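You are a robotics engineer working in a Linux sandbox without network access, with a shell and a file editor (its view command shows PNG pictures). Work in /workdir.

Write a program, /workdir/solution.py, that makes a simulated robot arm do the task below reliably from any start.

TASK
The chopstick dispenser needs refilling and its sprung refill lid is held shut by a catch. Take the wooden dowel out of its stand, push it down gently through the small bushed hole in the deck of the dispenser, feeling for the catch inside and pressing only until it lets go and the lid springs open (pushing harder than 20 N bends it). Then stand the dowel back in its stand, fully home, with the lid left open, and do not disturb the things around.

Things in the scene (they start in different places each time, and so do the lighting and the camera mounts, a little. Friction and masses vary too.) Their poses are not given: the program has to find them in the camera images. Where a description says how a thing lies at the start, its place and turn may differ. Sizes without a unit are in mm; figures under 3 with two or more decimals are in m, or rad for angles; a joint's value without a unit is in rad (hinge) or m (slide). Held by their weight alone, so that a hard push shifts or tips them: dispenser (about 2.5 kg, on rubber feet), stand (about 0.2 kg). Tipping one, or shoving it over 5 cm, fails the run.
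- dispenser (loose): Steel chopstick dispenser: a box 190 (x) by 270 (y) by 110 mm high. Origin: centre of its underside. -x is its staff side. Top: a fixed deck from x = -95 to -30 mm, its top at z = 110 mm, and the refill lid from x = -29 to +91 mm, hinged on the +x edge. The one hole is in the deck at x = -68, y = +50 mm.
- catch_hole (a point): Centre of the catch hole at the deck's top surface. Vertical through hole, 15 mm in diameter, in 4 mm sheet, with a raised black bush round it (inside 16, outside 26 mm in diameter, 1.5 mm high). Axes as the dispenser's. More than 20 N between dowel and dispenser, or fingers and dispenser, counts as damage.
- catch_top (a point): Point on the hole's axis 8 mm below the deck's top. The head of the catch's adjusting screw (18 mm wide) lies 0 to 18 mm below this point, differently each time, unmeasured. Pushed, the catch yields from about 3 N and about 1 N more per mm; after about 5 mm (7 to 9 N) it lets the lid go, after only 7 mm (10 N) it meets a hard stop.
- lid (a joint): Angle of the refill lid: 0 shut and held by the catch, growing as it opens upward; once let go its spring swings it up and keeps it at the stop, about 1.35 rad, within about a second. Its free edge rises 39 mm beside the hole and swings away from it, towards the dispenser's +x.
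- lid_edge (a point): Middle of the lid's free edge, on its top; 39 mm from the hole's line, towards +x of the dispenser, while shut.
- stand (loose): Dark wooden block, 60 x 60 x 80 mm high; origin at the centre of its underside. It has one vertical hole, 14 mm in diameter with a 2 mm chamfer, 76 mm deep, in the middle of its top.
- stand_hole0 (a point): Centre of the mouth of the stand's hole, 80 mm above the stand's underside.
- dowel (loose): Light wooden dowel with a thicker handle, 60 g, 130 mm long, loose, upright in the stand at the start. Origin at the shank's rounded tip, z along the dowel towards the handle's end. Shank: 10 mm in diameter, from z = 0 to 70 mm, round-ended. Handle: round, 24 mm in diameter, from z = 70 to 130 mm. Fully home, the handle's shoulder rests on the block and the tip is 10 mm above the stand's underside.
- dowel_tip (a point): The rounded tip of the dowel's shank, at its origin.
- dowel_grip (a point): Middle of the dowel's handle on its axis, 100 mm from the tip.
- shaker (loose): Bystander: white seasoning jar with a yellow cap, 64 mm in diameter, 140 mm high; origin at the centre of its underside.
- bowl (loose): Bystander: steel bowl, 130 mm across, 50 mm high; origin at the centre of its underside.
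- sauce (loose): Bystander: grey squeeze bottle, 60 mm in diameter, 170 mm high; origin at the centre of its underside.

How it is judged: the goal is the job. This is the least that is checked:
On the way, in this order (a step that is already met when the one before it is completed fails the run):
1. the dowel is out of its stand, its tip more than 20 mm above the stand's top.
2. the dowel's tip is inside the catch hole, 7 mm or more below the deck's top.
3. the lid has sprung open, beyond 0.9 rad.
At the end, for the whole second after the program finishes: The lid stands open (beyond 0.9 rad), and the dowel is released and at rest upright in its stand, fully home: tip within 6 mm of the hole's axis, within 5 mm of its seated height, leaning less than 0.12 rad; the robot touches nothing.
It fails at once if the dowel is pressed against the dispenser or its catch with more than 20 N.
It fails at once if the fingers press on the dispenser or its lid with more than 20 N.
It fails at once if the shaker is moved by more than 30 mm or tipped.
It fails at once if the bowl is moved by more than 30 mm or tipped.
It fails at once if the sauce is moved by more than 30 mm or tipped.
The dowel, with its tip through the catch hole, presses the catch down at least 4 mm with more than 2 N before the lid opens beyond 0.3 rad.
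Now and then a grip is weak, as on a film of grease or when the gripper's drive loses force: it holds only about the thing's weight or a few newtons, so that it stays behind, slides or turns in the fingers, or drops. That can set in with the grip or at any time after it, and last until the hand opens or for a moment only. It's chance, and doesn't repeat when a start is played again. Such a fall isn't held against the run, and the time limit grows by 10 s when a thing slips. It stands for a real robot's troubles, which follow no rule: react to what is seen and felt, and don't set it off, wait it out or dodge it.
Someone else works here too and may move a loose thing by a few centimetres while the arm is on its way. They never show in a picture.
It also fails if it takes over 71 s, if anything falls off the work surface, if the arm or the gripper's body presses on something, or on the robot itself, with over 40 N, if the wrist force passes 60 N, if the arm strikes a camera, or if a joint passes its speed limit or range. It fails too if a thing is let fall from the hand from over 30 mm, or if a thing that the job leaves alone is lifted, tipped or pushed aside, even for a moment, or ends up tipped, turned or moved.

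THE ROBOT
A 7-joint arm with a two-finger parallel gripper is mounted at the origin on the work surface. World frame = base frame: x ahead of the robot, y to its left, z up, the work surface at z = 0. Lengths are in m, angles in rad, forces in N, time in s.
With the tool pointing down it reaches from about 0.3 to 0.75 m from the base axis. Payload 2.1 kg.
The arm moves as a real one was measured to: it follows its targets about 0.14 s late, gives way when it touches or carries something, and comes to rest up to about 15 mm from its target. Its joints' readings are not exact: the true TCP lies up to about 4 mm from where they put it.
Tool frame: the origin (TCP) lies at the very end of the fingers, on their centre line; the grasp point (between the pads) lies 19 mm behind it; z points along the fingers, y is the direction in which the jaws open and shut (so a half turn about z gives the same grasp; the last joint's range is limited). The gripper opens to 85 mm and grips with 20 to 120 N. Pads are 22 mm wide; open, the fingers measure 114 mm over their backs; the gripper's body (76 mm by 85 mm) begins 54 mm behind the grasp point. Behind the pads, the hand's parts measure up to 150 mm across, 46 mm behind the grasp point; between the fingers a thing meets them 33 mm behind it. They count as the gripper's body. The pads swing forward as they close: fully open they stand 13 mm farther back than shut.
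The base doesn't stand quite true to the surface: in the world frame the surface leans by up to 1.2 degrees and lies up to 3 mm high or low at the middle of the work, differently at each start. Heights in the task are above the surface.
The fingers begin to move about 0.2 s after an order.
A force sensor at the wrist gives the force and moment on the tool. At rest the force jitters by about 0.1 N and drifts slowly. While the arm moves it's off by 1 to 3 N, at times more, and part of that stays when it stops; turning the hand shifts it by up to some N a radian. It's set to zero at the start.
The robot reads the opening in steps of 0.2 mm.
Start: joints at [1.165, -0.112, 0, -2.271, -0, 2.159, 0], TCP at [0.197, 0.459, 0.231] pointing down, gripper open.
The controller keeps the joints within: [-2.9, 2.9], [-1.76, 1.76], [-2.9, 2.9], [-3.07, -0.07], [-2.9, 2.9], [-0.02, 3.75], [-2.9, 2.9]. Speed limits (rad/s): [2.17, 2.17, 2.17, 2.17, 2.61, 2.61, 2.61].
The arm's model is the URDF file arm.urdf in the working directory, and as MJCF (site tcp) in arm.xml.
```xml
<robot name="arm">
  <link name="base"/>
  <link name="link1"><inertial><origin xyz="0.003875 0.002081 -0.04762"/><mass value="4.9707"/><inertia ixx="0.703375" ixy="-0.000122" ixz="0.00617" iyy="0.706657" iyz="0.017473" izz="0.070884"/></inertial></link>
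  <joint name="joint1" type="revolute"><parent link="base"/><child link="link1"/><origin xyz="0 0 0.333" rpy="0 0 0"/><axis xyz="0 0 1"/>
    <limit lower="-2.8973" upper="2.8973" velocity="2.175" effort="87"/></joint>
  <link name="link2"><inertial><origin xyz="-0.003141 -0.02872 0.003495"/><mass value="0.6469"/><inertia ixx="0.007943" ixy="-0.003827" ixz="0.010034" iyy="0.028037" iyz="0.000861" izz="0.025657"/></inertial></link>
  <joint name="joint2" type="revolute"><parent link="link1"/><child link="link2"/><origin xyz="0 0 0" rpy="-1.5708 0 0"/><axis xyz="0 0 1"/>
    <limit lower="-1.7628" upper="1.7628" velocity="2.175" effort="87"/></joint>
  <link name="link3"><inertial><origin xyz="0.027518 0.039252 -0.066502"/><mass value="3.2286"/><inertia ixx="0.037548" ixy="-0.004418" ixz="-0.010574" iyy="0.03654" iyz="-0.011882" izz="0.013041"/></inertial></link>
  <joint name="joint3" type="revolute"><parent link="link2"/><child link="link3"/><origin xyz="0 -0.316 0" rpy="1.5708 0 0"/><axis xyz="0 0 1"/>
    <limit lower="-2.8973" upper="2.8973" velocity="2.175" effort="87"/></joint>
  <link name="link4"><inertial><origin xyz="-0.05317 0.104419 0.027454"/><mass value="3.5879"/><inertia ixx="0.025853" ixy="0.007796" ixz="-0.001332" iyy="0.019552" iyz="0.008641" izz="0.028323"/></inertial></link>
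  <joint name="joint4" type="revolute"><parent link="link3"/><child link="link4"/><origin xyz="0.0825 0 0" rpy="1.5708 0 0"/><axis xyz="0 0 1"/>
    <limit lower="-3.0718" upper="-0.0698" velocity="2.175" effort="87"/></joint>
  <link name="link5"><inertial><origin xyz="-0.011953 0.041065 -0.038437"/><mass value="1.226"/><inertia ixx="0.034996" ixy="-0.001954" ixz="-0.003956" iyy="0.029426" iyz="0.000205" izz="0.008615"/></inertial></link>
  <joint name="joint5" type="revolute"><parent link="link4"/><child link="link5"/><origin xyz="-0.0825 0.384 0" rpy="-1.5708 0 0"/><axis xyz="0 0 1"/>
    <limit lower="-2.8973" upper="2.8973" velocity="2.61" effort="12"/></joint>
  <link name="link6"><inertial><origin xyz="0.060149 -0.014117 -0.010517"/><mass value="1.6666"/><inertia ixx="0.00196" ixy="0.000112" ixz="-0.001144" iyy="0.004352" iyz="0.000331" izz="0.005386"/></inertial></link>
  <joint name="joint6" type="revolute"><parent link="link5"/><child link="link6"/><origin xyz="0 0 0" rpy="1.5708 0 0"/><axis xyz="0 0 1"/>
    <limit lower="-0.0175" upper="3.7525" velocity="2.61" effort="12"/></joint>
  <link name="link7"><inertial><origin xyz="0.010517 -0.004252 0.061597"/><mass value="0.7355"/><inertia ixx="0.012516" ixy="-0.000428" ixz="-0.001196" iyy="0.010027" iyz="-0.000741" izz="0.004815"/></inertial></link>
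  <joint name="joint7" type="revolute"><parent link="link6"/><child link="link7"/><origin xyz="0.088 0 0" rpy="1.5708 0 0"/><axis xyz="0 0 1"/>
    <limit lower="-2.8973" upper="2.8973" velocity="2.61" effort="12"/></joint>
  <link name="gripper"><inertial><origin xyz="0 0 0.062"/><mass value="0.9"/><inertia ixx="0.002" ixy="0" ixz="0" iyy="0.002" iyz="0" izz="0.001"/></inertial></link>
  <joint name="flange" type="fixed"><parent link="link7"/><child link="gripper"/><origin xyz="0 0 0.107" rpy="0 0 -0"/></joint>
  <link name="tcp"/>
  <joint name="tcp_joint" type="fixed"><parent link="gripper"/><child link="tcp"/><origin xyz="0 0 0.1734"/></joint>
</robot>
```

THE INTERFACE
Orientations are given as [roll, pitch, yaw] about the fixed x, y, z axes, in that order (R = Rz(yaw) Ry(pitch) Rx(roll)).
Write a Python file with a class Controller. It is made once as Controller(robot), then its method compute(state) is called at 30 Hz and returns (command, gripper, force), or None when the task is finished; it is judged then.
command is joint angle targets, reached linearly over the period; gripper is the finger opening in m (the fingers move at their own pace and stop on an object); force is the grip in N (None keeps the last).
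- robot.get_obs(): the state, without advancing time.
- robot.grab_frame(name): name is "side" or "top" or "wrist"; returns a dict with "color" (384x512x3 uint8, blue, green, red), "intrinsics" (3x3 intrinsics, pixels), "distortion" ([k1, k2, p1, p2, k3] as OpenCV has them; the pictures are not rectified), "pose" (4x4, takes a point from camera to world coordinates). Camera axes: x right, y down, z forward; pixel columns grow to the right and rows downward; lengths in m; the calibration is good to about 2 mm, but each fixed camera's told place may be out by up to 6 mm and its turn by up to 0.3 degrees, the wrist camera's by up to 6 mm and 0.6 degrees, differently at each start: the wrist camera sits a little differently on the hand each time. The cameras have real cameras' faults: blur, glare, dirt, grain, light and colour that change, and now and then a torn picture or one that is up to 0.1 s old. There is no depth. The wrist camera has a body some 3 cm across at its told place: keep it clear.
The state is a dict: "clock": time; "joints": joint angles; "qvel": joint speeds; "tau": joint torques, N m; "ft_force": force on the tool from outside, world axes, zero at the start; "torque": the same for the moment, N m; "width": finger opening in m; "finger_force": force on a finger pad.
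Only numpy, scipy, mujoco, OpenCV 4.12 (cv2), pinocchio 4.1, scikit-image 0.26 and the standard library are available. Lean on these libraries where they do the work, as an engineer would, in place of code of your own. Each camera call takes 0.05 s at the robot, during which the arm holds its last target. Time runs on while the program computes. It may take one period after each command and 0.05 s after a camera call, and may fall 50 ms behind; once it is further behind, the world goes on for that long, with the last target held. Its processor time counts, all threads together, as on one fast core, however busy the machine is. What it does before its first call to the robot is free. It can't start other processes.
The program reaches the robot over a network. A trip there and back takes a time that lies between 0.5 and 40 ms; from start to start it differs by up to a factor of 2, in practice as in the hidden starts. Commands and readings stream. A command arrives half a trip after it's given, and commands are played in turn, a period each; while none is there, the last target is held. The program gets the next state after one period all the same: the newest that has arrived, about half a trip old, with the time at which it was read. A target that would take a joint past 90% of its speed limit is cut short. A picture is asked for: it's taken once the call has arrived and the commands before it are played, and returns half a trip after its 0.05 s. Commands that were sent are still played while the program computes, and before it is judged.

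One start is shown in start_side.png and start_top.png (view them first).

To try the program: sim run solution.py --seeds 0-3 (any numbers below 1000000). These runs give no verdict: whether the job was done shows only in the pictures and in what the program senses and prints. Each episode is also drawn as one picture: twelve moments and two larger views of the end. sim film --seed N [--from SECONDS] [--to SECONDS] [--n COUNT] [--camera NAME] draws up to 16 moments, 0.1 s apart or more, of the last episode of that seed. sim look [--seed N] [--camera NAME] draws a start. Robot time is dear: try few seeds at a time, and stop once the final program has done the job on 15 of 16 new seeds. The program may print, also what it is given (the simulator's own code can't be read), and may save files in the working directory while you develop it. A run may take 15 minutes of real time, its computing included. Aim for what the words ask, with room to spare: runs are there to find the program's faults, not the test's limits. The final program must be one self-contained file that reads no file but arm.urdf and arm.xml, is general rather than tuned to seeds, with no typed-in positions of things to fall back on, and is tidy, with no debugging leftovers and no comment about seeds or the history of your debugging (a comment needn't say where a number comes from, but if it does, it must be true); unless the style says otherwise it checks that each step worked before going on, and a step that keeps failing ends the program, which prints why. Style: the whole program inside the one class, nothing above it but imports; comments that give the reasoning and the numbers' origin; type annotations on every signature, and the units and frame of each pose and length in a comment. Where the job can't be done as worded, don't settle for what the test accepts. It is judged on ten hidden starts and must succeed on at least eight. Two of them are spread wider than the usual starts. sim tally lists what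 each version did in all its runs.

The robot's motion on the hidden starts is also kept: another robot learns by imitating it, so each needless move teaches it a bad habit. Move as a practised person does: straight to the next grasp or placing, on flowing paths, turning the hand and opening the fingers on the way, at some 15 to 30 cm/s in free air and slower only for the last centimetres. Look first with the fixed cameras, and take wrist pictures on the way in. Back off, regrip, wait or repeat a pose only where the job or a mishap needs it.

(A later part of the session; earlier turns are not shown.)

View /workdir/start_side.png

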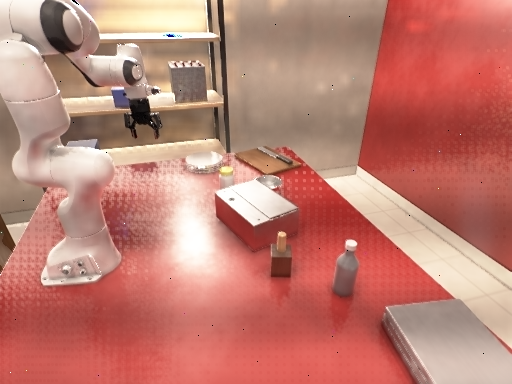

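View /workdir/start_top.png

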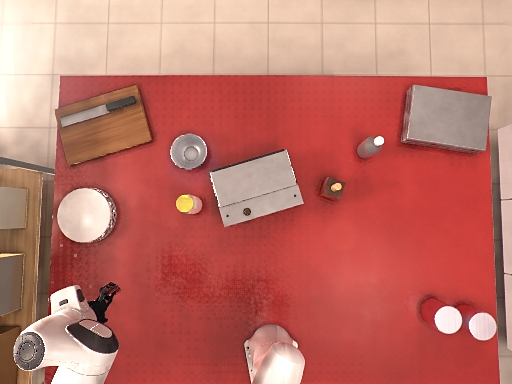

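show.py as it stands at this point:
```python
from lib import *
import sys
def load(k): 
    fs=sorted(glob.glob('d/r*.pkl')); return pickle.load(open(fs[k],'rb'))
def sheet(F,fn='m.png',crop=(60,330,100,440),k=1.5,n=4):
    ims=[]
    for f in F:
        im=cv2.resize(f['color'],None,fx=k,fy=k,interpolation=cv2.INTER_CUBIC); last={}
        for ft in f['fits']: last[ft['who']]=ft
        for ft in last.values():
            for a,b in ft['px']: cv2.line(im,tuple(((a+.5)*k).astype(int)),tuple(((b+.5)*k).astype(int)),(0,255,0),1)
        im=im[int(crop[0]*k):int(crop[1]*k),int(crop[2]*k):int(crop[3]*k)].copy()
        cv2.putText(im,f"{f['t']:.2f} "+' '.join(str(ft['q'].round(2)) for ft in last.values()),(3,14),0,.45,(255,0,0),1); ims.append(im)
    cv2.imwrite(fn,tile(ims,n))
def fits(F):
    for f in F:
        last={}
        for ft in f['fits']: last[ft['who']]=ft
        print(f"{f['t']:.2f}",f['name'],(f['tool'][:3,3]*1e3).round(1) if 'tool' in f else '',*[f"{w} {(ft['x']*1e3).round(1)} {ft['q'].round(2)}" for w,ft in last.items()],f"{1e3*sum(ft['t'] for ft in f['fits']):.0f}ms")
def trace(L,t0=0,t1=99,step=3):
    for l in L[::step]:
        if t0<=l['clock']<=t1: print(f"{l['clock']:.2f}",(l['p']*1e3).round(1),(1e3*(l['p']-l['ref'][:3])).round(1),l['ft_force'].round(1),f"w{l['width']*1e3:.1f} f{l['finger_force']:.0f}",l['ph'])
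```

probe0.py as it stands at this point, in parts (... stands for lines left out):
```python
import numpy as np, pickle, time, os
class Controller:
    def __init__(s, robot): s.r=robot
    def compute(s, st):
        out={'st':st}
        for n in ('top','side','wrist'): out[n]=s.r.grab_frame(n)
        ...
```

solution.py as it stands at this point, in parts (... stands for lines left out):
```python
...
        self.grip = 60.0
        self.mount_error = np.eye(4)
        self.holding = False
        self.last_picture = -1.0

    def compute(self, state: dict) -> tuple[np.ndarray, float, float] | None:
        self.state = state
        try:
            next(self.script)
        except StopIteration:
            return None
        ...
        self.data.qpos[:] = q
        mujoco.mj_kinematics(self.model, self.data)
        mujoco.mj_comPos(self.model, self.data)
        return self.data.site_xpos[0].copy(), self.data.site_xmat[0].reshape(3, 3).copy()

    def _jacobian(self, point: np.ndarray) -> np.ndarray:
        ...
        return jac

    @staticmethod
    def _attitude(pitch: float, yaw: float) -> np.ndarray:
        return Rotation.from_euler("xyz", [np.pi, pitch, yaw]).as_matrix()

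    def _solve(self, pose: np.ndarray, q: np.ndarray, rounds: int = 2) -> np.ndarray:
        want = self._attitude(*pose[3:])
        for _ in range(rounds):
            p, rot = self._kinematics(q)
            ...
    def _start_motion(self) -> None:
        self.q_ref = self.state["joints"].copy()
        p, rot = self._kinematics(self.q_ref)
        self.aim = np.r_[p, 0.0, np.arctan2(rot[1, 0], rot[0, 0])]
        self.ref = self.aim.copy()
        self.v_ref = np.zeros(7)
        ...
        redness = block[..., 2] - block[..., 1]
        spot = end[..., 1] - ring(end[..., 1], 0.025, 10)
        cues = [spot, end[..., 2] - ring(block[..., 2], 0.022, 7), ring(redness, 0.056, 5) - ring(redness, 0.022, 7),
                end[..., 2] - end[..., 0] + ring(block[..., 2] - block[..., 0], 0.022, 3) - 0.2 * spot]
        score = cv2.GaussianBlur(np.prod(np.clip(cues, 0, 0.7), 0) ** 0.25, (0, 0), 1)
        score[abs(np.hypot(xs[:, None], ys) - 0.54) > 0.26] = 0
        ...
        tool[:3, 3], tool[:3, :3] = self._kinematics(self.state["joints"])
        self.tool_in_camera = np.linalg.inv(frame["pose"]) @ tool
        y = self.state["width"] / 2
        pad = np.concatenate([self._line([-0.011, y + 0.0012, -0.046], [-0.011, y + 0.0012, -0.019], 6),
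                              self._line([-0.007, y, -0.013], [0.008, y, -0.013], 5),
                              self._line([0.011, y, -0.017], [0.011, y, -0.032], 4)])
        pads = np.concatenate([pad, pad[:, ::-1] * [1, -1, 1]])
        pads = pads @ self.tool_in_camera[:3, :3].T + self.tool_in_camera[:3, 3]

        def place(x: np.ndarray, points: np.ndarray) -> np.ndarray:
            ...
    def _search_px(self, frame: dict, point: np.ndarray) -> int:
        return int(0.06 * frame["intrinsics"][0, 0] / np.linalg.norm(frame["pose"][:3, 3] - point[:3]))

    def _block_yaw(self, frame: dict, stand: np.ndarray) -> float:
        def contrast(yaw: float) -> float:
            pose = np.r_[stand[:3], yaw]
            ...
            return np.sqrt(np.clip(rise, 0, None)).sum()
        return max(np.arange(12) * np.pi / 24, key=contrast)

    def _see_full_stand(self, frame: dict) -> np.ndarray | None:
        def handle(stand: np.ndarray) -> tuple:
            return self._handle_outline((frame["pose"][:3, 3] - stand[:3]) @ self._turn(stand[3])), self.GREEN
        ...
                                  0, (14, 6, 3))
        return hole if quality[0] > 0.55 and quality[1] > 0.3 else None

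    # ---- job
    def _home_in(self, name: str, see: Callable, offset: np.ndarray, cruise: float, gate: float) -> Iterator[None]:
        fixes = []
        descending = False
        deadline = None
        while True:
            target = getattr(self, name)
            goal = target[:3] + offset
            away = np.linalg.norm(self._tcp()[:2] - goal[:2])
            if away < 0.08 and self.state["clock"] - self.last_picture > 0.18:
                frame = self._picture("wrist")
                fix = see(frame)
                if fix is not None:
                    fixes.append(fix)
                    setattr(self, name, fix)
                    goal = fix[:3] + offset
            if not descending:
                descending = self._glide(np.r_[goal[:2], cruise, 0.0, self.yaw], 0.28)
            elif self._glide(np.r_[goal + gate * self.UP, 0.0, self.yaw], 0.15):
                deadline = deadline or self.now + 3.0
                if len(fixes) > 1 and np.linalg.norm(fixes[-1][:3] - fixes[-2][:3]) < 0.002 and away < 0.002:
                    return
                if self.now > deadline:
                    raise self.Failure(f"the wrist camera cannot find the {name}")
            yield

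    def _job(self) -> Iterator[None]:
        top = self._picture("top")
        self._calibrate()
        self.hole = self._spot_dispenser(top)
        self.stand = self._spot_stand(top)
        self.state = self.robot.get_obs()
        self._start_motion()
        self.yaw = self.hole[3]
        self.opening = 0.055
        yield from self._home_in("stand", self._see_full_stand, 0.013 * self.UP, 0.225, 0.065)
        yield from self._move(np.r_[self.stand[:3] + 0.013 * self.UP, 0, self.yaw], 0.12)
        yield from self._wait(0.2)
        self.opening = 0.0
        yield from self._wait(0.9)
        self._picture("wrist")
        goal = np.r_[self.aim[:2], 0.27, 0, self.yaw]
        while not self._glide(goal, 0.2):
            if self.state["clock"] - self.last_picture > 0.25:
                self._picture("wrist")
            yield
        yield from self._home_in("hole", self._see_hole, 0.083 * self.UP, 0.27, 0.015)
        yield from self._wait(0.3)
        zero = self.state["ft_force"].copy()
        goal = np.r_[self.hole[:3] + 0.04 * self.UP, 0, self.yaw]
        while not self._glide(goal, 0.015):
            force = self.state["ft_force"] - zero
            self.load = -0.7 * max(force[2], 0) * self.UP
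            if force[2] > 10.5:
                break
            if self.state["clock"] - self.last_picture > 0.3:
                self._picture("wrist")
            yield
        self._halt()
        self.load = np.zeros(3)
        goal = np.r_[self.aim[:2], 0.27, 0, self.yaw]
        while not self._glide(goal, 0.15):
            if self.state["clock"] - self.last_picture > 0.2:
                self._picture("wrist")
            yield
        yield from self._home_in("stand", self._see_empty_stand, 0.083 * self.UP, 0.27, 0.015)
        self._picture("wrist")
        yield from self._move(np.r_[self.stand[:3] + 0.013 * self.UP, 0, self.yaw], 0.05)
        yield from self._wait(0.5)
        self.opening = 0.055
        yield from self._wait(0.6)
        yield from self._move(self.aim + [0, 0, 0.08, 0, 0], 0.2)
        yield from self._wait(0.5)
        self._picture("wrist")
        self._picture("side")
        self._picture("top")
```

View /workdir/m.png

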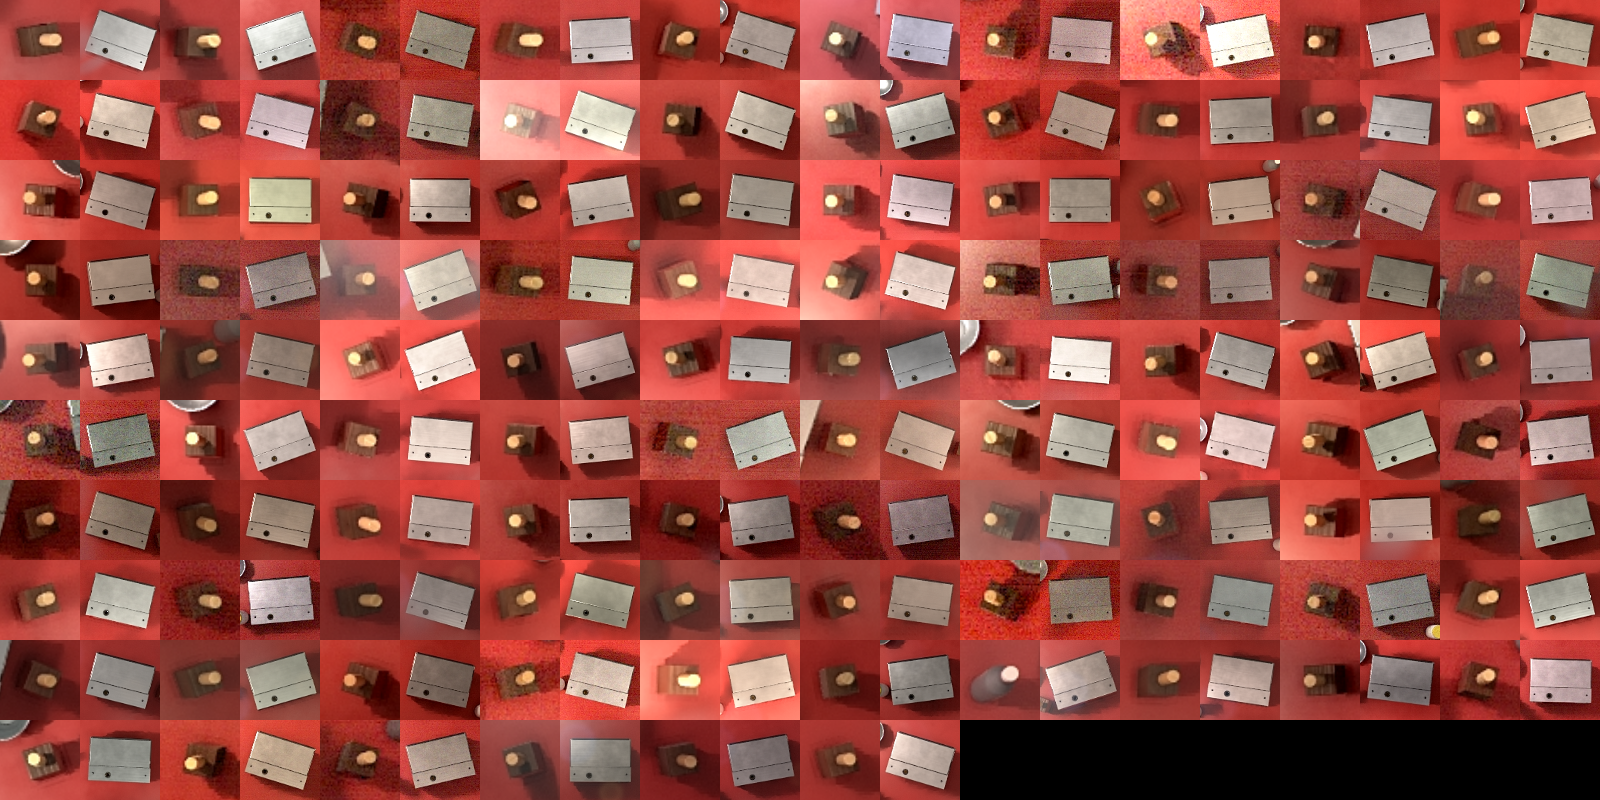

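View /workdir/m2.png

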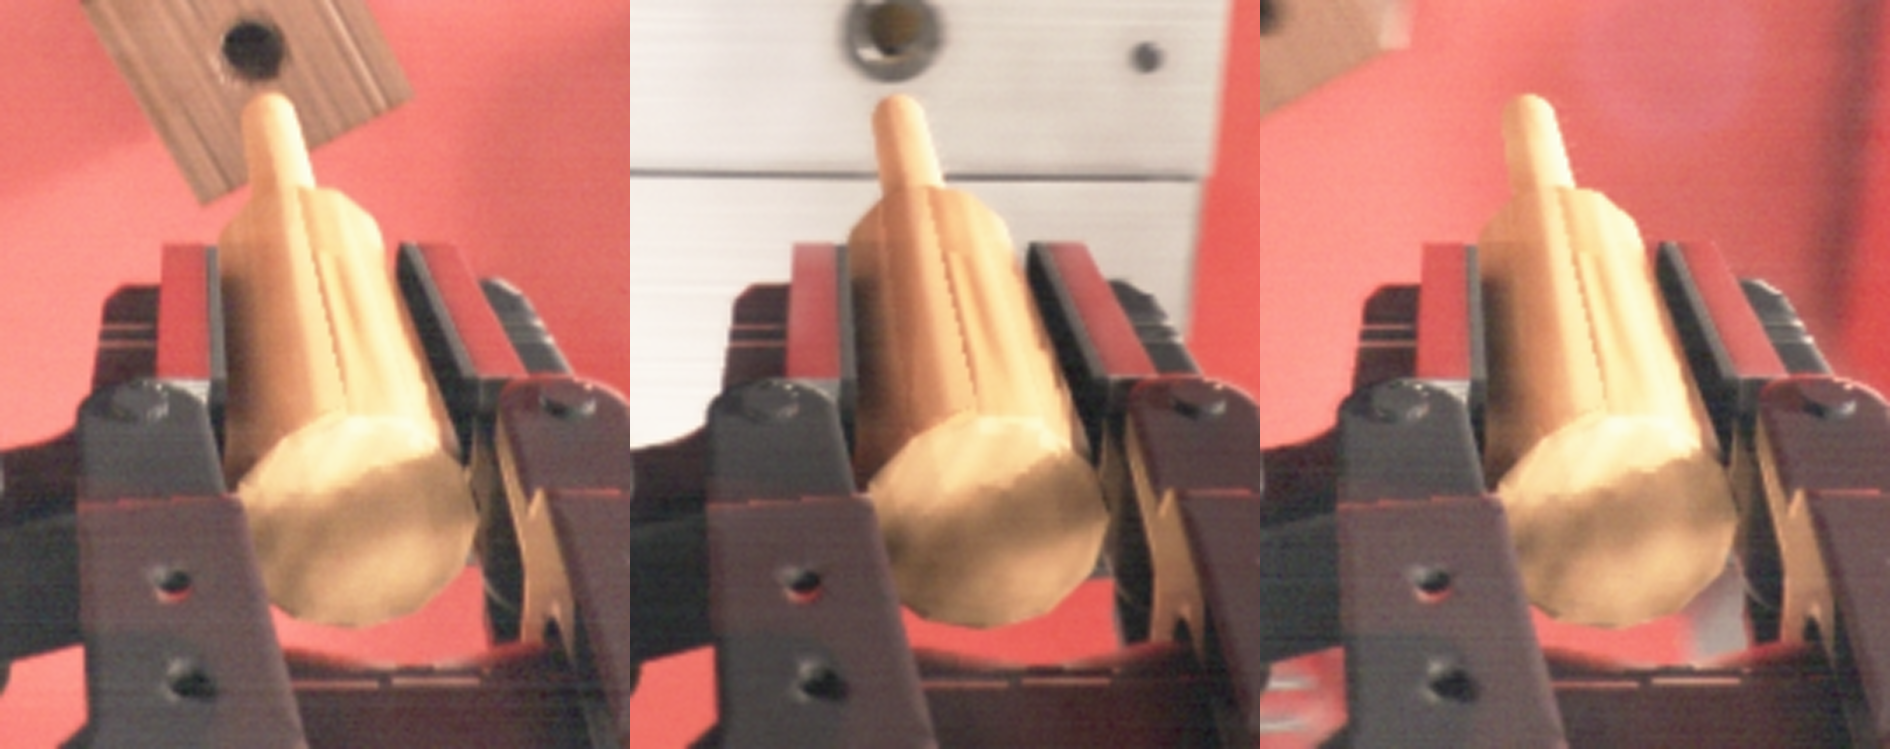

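```bash
cd /workdir; python - <<'E'
s=open('solution.py').read()
def rep(a,b,n=1):
    global s
    assert s.count(a)>=1,a
    s=s.replace(a,b)
rep('''        pass

    PERIOD''','''        pass

    class Dropped(Exception):
        pass

    PERIOD''')
rep('''    def _attitude(pitch: float, yaw: float) -> np.ndarray:
        return Rotation.from_euler("xyz", [np.pi, pitch, yaw]).as_matrix()
''','''    def _attitude(pose: np.ndarray) -> np.ndarray:
        return Rotation.from_euler("xyz", pose[3:]).as_matrix()
''')
rep("want = self._attitude(*pose[3:])","want = self._attitude(pose)")
rep("self.data.site_xmat[0].reshape(3, 3).copy()","self.data.site_xmat[0].reshape(3, 3) * [1, -1, -1]")
rep("np.r_[p, 0.0, np.arctan2(rot[1, 0], rot[0, 0])]",'np.r_[p, Rotation.from_matrix(rot).as_euler("xyz")]')
rep('''        pad = np.concatenate([self._line([-0.011, y + 0.0012, -0.046], [-0.011, y + 0.0012, -0.019], 6),
                              self._line([-0.007, y, -0.013], [0.008, y, -0.013], 5),
                              self._line([0.011, y, -0.017], [0.011, y, -0.032], 4)])
        pads = np.concatenate([pad, pad[:, ::-1] * [1, -1, 1]])
''','''        pad = np.concatenate([self._line([-0.011, -y - 0.0012, 0.046], [-0.011, -y - 0.0012, 0.019], 6),
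                              self._line([-0.007, -y, 0.013], [0.008, -y, 0.013], 5),
                              self._line([0.011, -y, 0.017], [0.011, -y, 0.032], 4)])
        pads = np.concatenate([pad, pad[:, ::-1] * [1, -1, 1]])
''')
rep("ring(block[..., 2] - block[..., 0], 0.022, 3) - 0.2 * spot]","ring(block[..., 2] - block[..., 0], 0.022, 3) - 0.2 * spot]")
rep('''        self.state = state
        try:''','''        self.state = state
        self.forces.append(state["ft_force"])
        try:''')
rep('''        self.last_picture = -1.0
''','''        self.lid_open = False
        self.last_picture = -1.0
        self.forces = deque(maxlen=30)
''')
a=s.index("    def _block_yaw("); b=s.index("    def _see_full_stand(")
s=s[:a]+'''    def _contrast(self, frame: dict, parts: list, place: Callable, pose: np.ndarray, reach: int = 3) -> float:
        ends = self._project(frame, place(pose, np.concatenate([part for part, _ in parts])))
        mix = np.concatenate([np.tile(colour, (len(part), 1)) for part, colour in parts])
        along = ends[:, 1] - ends[:, 0]
        normal = along[:, ::-1] * [1, -1] / (np.linalg.norm(along, axis=1, keepdims=True) + 1e-9)
        return np.sqrt(np.clip(self._edge_offsets(frame, ends, normal, mix, reach)[1], 0, None)).mean()

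    def _block_yaw(self, frame: dict, stand: np.ndarray) -> float:
        poses = [np.r_[stand[:3], yaw] for yaw in np.arange(12) * np.pi / 24]
        return max(poses, key=lambda pose: self._contrast(
            frame, [(self._block_outline(frame, pose), -self.RED)], self._upright, pose))[3]

    def _placed(self, pose: np.ndarray, points: np.ndarray) -> np.ndarray:
        return points @ self._attitude(pose).T + pose[:3]

    def _dowel_parts(self, frame: dict, pose: np.ndarray) -> list:
        eye = (frame["pose"][:3, 3] - pose[:3]) @ self._attitude(pose)
        off_axis = max(np.hypot(*eye[:2]), 0.013)
        turn = self._turn(np.arctan2(eye[1], eye[0]))
        side = np.arccos(0.0117 / off_axis)
        near, far = (-side, side), (side, 2 * np.pi - side)
        shoulder = self._arc(0.0117, *(near if eye[2] > -0.03 else far), 7, -0.03)[[0, 1, 5, 6]]
        end = self._arc(0.0117, *(far if eye[2] > 0.03 else near), 9, 0.03)[1:-1]
        rim = 0.0117 * np.array([np.cos(side), np.sin(side), 0.0])
        flank = self._line(rim - 0.028 * self.UP, rim + 0.02 * self.UP, 4)
        hidden = max(eye[2] + 0.03, 0.0) * 0.012 / max(off_axis - 0.012, 0.001)
        shank = self._line([0.0, 0.005, -0.094], [0.0, 0.005, -0.035 - min(hidden, 0.04)], 4)
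        view = np.array([off_axis, 0.0, eye[2] + 0.095])
        across = np.cross([0.0, 1.0, 0.0], view / np.linalg.norm(view))
        tip = self._arc(0.005, -1.3, 1.3, 4) @ np.array([across, [0, 1, 0], [0, 0, 0]]) - 0.095 * self.UP

        def inward(edges: np.ndarray, z: float) -> np.ndarray:
            edges = edges @ turn.T
            flip = np.cross(edges[:, 0] - eye, edges[:, 1] - eye) @ (z * self.UP - eye) > 0
            return np.where(flip[:, None, None], edges[:, ::-1], edges)

        return [(inward(np.concatenate([shank, shank * [1, -1, 1], tip]), -0.07), self.YELLOW),
                (inward(np.concatenate([shoulder, end, flank, flank * [1, -1, 1]]), 0.0), self.YELLOW)]

    def _see_held(self, frame: dict) -> bool:
        frame = dict(frame, pose=np.linalg.inv(frame["tool"]) @ frame["pose"])
        spread = [0.002, 0.001, 0.005, 0.01, 0.03, 1e-6]
        held, quality = self._fit(frame, self._dowel_parts(frame, self.held), self._placed, self.held, spread, 0, (7, 3))
        if quality.mean() < 0.6:
            poses = [np.r_[self.held[:2], 0.019, 0, pitch, 0] for pitch in self.held[4] + np.arange(-6, 7) * 0.07]
            poses = [np.r_[self._placed(pose, slide * self.UP), pose[3:]]
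                     for pose in poses for slide in np.arange(-0.04, 0.025, 0.008)]
            pose = max(poses, key=lambda p: self._contrast(frame, self._dowel_parts(frame, p), self._placed, p, 5))
            other, score = self._fit(frame, self._dowel_parts(frame, pose), self._placed, pose, spread, 0, (9, 5, 3))
            if score.mean() > quality.mean() + 0.1:
                held, quality = other, score
        if quality.mean() > 0.45:
            self.held = held
        return quality.mean() > 0.45

    def _see_lid_open(self, frame: dict) -> bool:
        def yellowness(x: float) -> float:
            strip = np.stack(np.meshgrid(x + np.linspace(0, 0.02, 8), np.linspace(-0.16, -0.07, 20), [0.0]), -1)
            pixels = self._project(frame, self._upright(self.hole, strip[:, :, 0])).astype(np.float32)
            blue, green, _ = cv2.remap(frame["smooth"], pixels, None, cv2.INTER_LINEAR,
                                       borderMode=cv2.BORDER_REPLICATE).mean((0, 1))
            return (green - blue) / (green + 10)
        frame["lid"] = yellowness(0.055) - yellowness(0.0)
        return frame["lid"] > 0.07

'''+s[b:]
a=s.index("    # ---- job")
s=s[:a]+'''    # ---- job
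    def _picture_due(self, interval: float) -> bool:
        return self.state["clock"] - self.last_picture > interval

    def _feel_grip(self) -> None:
        if self.holding and self.state["width"] < 0.016:
            self.holding = False
            raise self.Dropped

    def _tip(self) -> np.ndarray:
        tcp, rot = self._kinematics(self.state["joints"])
        return tcp + rot @ self._placed(self.held, -0.1 * self.UP)

    def _hand_pose(self, tip: np.ndarray, yaw: float) -> np.ndarray:
        pose = np.array([0, 0, 0, 0, -self.held[4] if abs(self.held[4]) > 0.03 else 0.0, yaw])
        pose[:3] = tip - self._placed(pose, self._placed(self.held, -0.1 * self.UP))
        return pose

    def _home_in(self, name: str, see: Callable, hover: Callable, rise: float) -> Iterator[None]:
        fixes = []
        travelling = np.linalg.norm(hover()[:2] - self.aim[:2]) > 0.04
        deadline = np.inf
        while True:
            self._feel_grip()
            if np.linalg.norm(self._tcp()[:2] - hover()[:2]) < 0.08 and self._picture_due(0.18):
                frame = self._picture("wrist")
                fix = see(frame)
                if self.holding:
                    self._see_held(frame)
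                if fix is not None:
                    fixes.append(fix)
                    setattr(self, name, fix)
            goal = hover()
            if travelling:
                goal[2] += rise
                if self.aim[2] < goal[2] - 0.025:
                    self._glide(np.r_[self.aim[:2], goal[2], self.aim[3:]], 0.22)
                else:
                    travelling = not self._glide(goal, 0.28)
            elif self._glide(goal, 0.14):
                deadline = min(deadline, self.now + 3.0)
                agreed = len(fixes) > 1 and np.all(abs(fixes[-1] - fixes[-2])[:3] < [0.002, 0.002, 0.004])
                if agreed and np.linalg.norm(self._tcp()[:2] - goal[:2]) < 0.004:
                    return
                if self.now > deadline:
                    raise self.Failure(f"the wrist camera cannot find the {name}")
            yield

    def _close(self) -> Iterator[None]:
        for _ in range(3):
            self.opening = 0.0
            end = self.now + 1.0
            yield from self._wait(0.25)
            while self.now < end and self.state["finger_force"] < 0.7 * self.grip:
                yield
            if self.now < end or self.state["width"] < 0.016:
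                break
            self.opening = 0.034
            yield from self._wait(0.15)
        self.holding = True
        self._feel_grip()

    def _take(self) -> Iterator[bool]:
        self.opening = 0.055
        yaw = self._stand_yaw()
        yield from self._home_in("stand", self._see_full_stand,
                                 lambda: np.r_[self.stand[:3] + 0.078 * self.UP, 0, 0, yaw], 0.065)
        grasp = np.r_[self.stand[:3] + 0.013 * self.UP, 0, 0, yaw]
        yield from self._move(grasp, 0.12)
        yield from self._wait(0.15)
        yield from self._close()
        self.held = np.array([0.0, 0.0, self.stand[2] + 0.03 - self._tcp()[2], 0.0, 0.0, 0.0])
        start = self.held.copy()
        while not self._glide(grasp + [0, 0, 0.14, 0, 0, 0], 0.18):
            self._feel_grip()
            if self._tcp()[2] > grasp[2] + 0.015 and self._picture_due(0.2):
                self._see_held(self._picture("wrist"))
                if self.held[2] < start[2] - 0.007:
                    self._halt()
                    return False
            yield
        return True

    def _lid_gap(self, points: np.ndarray) -> float:
        local = (points - self.hole[:3]) @ self._turn(self.hole[3])
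        return np.linalg.norm(np.clip(abs(local[..., :2] - [0.146, -0.05]) - [0.015, 0.14], 0, None), axis=-1).min()

    def _stand_yaw(self) -> float:
        outline = np.stack(np.meshgrid(np.linspace(-0.04, 0.04, 5), np.linspace(-0.075, 0.075, 9), [0.0]), -1)
        yaws = self.hole[3] + np.array([0.0, 0.4, -0.4, 0.8, -0.8, 1.2, -1.2, 1.5, -1.5])
        if not self.lid_open:
            return yaws[0]
        return max(yaws, key=lambda yaw: min(0.02, self._lid_gap(self._upright(np.r_[self.stand[:3], yaw], outline))))

    def _lower_into(self, mouth: np.ndarray, yaw: float, clear: float, deepest: float) -> Iterator[bool]:
        mouth = mouth.copy()
        patience = self.now + 1.5
        while True:
            self._feel_grip()
            tip = self._tip()
            depth = mouth[2] - tip[2]
            if depth < -0.004:
                self.zero = np.median(self.forces, 0)
            force = self.state["ft_force"] - self.zero
            if depth > -0.006 and force[2] > (2.2 if depth > 0.004 else 4.5):
                self._halt()
                return
            if depth > -0.003:
                mouth[:2] += 0.002 * self.PERIOD * (force[:2] - np.clip(force[:2], -1.2, 1.2))
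            goal = self._hand_pose(mouth, yaw)
            aimed = goal[2] - self.aim[2]
            lined_up = depth > -0.003 or np.linalg.norm(tip[:2] - mouth[:2]) < 0.0015 or self.now > patience
            self.aim[:2] = goal[:2]
            goal[2] -= deepest if lined_up or aimed > -0.004 else -0.004
            if self._glide(goal, 0.08 if 0.008 < aimed < clear else 0.03) and depth > deepest - 0.001:
                return
            if self.now > patience + 5:
                self._halt()
                return
            yield

    def _press(self, limit: float) -> Iterator[None]:
        peak, start, regrips = 0.0, self._tcp()[2], 0
        while self._tcp()[2] > self.hole[2] + 0.02:
            self._feel_grip()
            force = self.state["ft_force"][2] - self.zero[2]
            peak = max(peak, force)
            if force > limit or (peak > 6.0 and force < peak - 1.5):
                break
            if start - self._tcp()[2] > 0.005 and peak < 5.5 and regrips < 2:
                self._halt()
                self.load = np.zeros(3)
                self.opening = 0.034
                yield from self._wait(0.12)
                yield from self._close()
                peak, start, regrips = 0.0, self._tcp()[2], regrips + 1
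            self.load = -0.7 * np.clip(force, 0.0, 7.0) * self.UP
            self._glide(self.aim - np.r_[self.UP, 0, 0, 0], 0.011)
            yield
        self._halt()
        self.load = np.zeros(3)

    def _trip_catch(self) -> Iterator[None]:
        yaw = self.hole[3]
        for limit in (9.5, 12.0, 13.0, 13.0):
            yield from self._home_in("hole", self._see_hole,
                                     lambda: self._hand_pose(self.hole[:3] + 0.016 * self.UP, yaw), 0.06)
            yield from self._lower_into(self.hole[:3], yaw, 0.0, 0.036)
            if self.hole[2] - self._tip()[2] > 0.003:
                yield from self._press(limit)
            out = self._hand_pose(self.hole[:3] + 0.04 * self.UP, yaw)
            out[:2], out[3:] = self.aim[:2], self.aim[3:]
            self.last_picture = self.now + 0.1
            while not self._glide(out, 0.15) or not (self.lid_open or self._tcp()[2] > out[2] - 0.003):
                self._feel_grip()
                if not self.lid_open and self._picture_due(0.2):
                    self.lid_open = self._see_lid_open(self._picture("wrist"))
                yield
            if self.lid_open:
                return
        raise self.Failure("the lid stays shut after four tries at the catch")

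    def _put_back(self) -> Iterator[None]:
        yaw = self._stand_yaw()
        over_lid = self.lid_open and self._lid_gap(np.linspace(self._tip(), self.stand[:3], 40)) < 0.05
        for _ in range(4):
            yield from self._home_in("stand", self._see_empty_stand,
                                     lambda: self._hand_pose(self.stand[:3] + 0.016 * self.UP, yaw),
                                     0.16 if over_lid else 0.09)
            yield from self._lower_into(self.stand[:3], yaw, 0.06, 0.077)
            if self.stand[2] - self._tip()[2] < 0.062:
                self._see_held(self._picture("wrist"))
            if self.stand[2] - self._tip()[2] > 0.062:
                yield from self._let_go()
                return
            yield from self._move(self._hand_pose(self.stand[:3] + 0.035 * self.UP, yaw), 0.1)
        raise self.Failure("the dowel will not go home in its stand")

    def _let_go(self) -> Iterator[None]:
        self.aim[:3] = self._tcp()
        self.holding = False
        self.opening = 0.055
        yield from self._wait(0.25)
        yield from self._move(np.r_[self.aim[:2], self.stand[2] + 0.09, self.aim[3:]], 0.18)

    def _job(self) -> Iterator[None]:
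        top = self._picture("top")
        self._calibrate()
        self.hole = self._spot_dispenser(top)
        self.stand = self._spot_stand(top)
        self.state = self.robot.get_obs()
        self._start_motion()
        for _ in range(5):
            try:
                if not (yield from self._take()):
                    print("slid", self.now)
                    yield from self._put_back()
                    continue
                yield from self._trip_catch()
                yield from self._put_back()
                yield from self._wait(0.45)
                self._see_full_stand(self._picture("wrist"))
                return
            except self.Dropped:
                print("dropped", self.now)
                self._halt()
                for _ in range(4):
                    yield from self._wait(0.3)
                    self._picture("wrist")
                self._picture("top")
                self.opening = 0.055
                yield from self._wait(0.4)
'''
open('solution.py','w').write(s)
E
sed -i "s/    def compute(s, st):/    def _see_lid_open(s,f):\n        r=super()._see_lid_open(f); print('lid',round(s.now,2),round(float(f.get('lid',0)),3),r); return r\n    def compute(s, st):/" wrap.txt
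cat solution.py wrap.txt > dev.py; sim run dev.py --seeds 1-2; python -c "
from show import *
for k in (-2,-1):
  L,F=load(k); fits(F)
sheet(load(-2)[1][2:]+load(-1)[1][2:],n=6,k=1,crop=(120,384,100,440))"
```

View /workdir/m.png

```text
seed 1: ran (24.11 s, 0.23 s of it while the program computed)
  peaks (forces smoothed over 0.04 s; joint_speed as a share of its limit): {'wrist_N': 10.42, 'joint_speed': 0.4}
  printed:
    lid 10.88 0.161 True
    Giving up: the dowel will not go home in its stand
    d/r1799214905569995734.pkl
seed 2: ran (7.11 s, 0.39 s of it while the program computed)
  peaks (forces smoothed over 0.04 s; joint_speed as a share of its limit): {'wrist_N': 3.59, 'joint_speed': 0.52}
  printed:
    slid 5.050033333333333
    Traceback (most recent call last):
      File "/workdir/dev.py", line 674, in compute
        s._mischief(st); out=super().compute(st)
                             ~~~~~~~~~~~~~~~^^^^
      File "/workdir/dev.py", line 51, in compute
        next(self.script)
        ~~~~^^^^^^^^^^^^^
      File "/workdir/dev.py", line 636, in _job
        yield from self._put_back()
      File "/workdir/dev.py", line 609, in _put_back
        yield from self._lower_into(self.stand[:3], yaw, 0.06, 0.077)
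      File "/workdir/dev.py", line 543, in _lower_into
        force = self.state["ft_force"] - self.zero
                                         ^^^^^^^^^
    AttributeError: 'Controller' object has no attribute 'zero'
    
    d/r1799214888592332986.pkl
seed 1 drawn, picture: /workdir/pics/film_20_1.png
seed 2 drawn, picture: /workdir/pics/film_20_2.png
2 run
0.06 top  0ms
0.12 wrist [182.3 394.1 374.1] _calibrate [-0.8 -3.6 -1.2  1.8 -3.1 -3.6] [1.] 12ms
2.78 wrist [ 364.3 -126.8  223.9] _see_full_stand [ 371.6 -205.4   79.8 1226.8] [0.64 0.67] 9ms
3.05 wrist [ 378.1 -188.   222. ] _see_full_stand [ 372.7 -206.4   76.2 1231. ] [0.5  0.88] 10ms
3.32 wrist [ 370.6 -203.6  200.2] _see_full_stand [ 372.7 -207.5   75.4 1214.3] [1.   0.88] 8ms
3.58 wrist [ 371.2 -204.   161.4] _see_full_stand [ 373.  -207.6   74.5 1213.8] [1.   0.88] 5ms
5.15 wrist [ 372.6 -207.1  105.6] _see_held [   8.9    0.   -18.8   -6.6 -245.3   -0. ] [0.58 0.42] 16ms
5.41 wrist [ 373.3 -207.5  138.5] _see_empty_stand [ 373.  -207.5   73.4 1213.2] [0.75] _see_held [ 8.2 -0.3  3.  11.1 72.3 -0. ] [0.5  0.42] 16ms
5.68 wrist [ 368.2 -205.5  138.1] _see_empty_stand [ 372.7 -207.2   73.6 1218.4] [0.71] _see_held [ 7.8 -0.   3.2  7.2 73.1 -0. ] [0.58 0.42] 22ms
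0.06 top  0ms
0.12 wrist [182.3 394.1 374.1] _calibrate [ 3.4 -2.2  1.2  1.3  3.1  2.3] [1.] 15ms
3.58 wrist [ 458.7 -333.1  223.7] _see_full_stand [ 470.4 -410.6  100.9  -11.8] [0.59 0.58] 10ms
3.85 wrist [ 477.8 -391.   221.9] _see_full_stand [ 477.2 -416.7   83.9  -35.1] [0.73 0.33] 7ms
4.12 wrist [ 478.4 -401.5  199.5] _see_full_stand [ 477.7 -417.    81.5  -49.3] [0.86 0.42] 7ms
4.38 wrist [ 476.1 -413.1  163.3] _see_full_stand [ 478.1 -417.    80.   -73.4] [0.77 0.29] 8ms
5.98 wrist [ 477.  -416.8  118.1] _see_held [   1.1   -0.5   17.1   -2.1 -152.4   -0. ] [0.25 0.53] 7ms
6.25 wrist [ 476.3 -416.   160.2] _see_held [ 0.5  0.1 13.1  2.6 13.8 -0. ] [1.   0.84] 4ms
8.15 wrist [523.2 -44.3 268.5] _see_hole [532.9  12.8 110.1 314.3] [0.8 1. ] _see_held [ 1.6  0.2 10.8  1.8 17.3 -0. ] [0.92 0.74] 20ms
8.42 wrist [528.2  13.9 268.7] _see_hole [533.9  12.5 107.1 316.2] [0.95 1.  ] _see_held [ 1.6  0.3 11.3  0.7 23.6 -0. ] [0.83 0.68] 14ms
8.68 wrist [531.9  14.4 235.9] _see_hole [534.   12.7 107.  315.9] [0.9 1. ] _see_held [ 1.8  0.2 10.3  0.6 23.5 -0. ] [0.83 0.63] 11ms
10.98 wrist [535.8  12.4 181.4] 0ms
12.85 wrist [ 488.1 -351.2  274. ] _see_empty_stand [ 482.  -416.2   82.1  -64.4] [0.58] _see_held [ 1.8  0.  11.1  2.8 27.8 -0. ] [1.   0.74] 10ms
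13.12 wrist [ 480.6 -409.4  272.2] _see_empty_stand [ 468.6 -417.1   85.9  -60.7] [0.62] _see_held [ 1.5  0.2 11.6  1.4 28.3 -0. ] [1.   0.79] 13ms
13.38 wrist [ 479.5 -415.9  239. ] _see_empty_stand [ 482.9 -417.9   82.6  -68.6] [0.54] _see_held [ 1.2  0.2 12.   1.9 23.8 -0. ] [1.   0.79] 14ms
13.65 wrist [ 472.2 -415.7  202. ] _see_empty_stand [ 468.3 -421.1  101.1  -58.6] [0.67] _see_held [ 1.1  0.1 12.1  1.9 25.5 -0. ] [1.   0.84] 13ms
13.92 wrist [ 469.8 -418.1  193.7] _see_empty_stand [ 467.8 -421.7  101.3  -66.4] [0.58] _see_held [ 1.2  0.2 12.   1.7 24.1 -0. ] [1.   0.79] 15ms
15.22 wrist [ 470.  -421.9  164.3] _see_held [ 1.2  0.2 12.1  3.9 23.1 -0. ] [1.   0.79] 3ms
15.88 wrist [ 469.5 -421.8  197.5] _see_empty_stand [ 467.3 -423.4  104.3  -91.4] [0.79] _see_held [ 1.1  0.2 12.1  2.5 22.5 -0. ] [1.   0.84] 13ms
16.15 wrist [ 468.5 -422.4  217.1] _see_empty_stand [ 467.2 -423.3  105.8  -81.8] [0.83] _see_held [ 1.2  0.2 12.1  2.5 24.7 -0. ] [1.   0.79] 11ms
17.52 wrist [ 468.9 -424.   164.3] _see_held [ 1.4  0.2 11.9  5.2 28.5 -0. ] [1.   0.79] 5ms
18.21 wrist [ 469.  -423.9  204.5] _see_empty_stand [ 468.  -423.5  103.7  -71.7] [0.79] _see_held [ 1.1  0.2 12.2  2.7 22.5 -0. ] [0.92 0.79] 11ms
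18.48 wrist [ 468.6 -423.5  222.3] _see_empty_stand [ 467.5 -423.7  106.4  -70.9] [0.83] _see_held [ 1.2  0.2 12.   2.4 25.6 -0. ] [1.   0.89] 10ms
19.83 wrist [ 469.7 -423.9  164.4] _see_held [ 1.4  0.2 11.8  4.4 27.9 -0. ] [1.   0.84] 5ms
20.53 wrist [ 469.6 -423.8  203.2] _see_empty_stand [ 468.3 -424.2  104.2  -75.4] [0.79] _see_held [ 1.3  0.2 11.9  2.2 23.  -0. ] [1.   0.79] 8ms
20.79 wrist [ 469.2 -423.4  221.8] _see_empty_stand [ 467.9 -423.9  106.2  -65.5] [0.75] _see_held [ 1.6  0.2 11.5  2.  27.3 -0. ] [1.   0.84] 12ms
22.16 wrist [ 469.9 -424.1  164.3] _see_held [ 1.2  0.2 12.1  4.7 27.2 -0. ] [1.   0.84] 3ms
```

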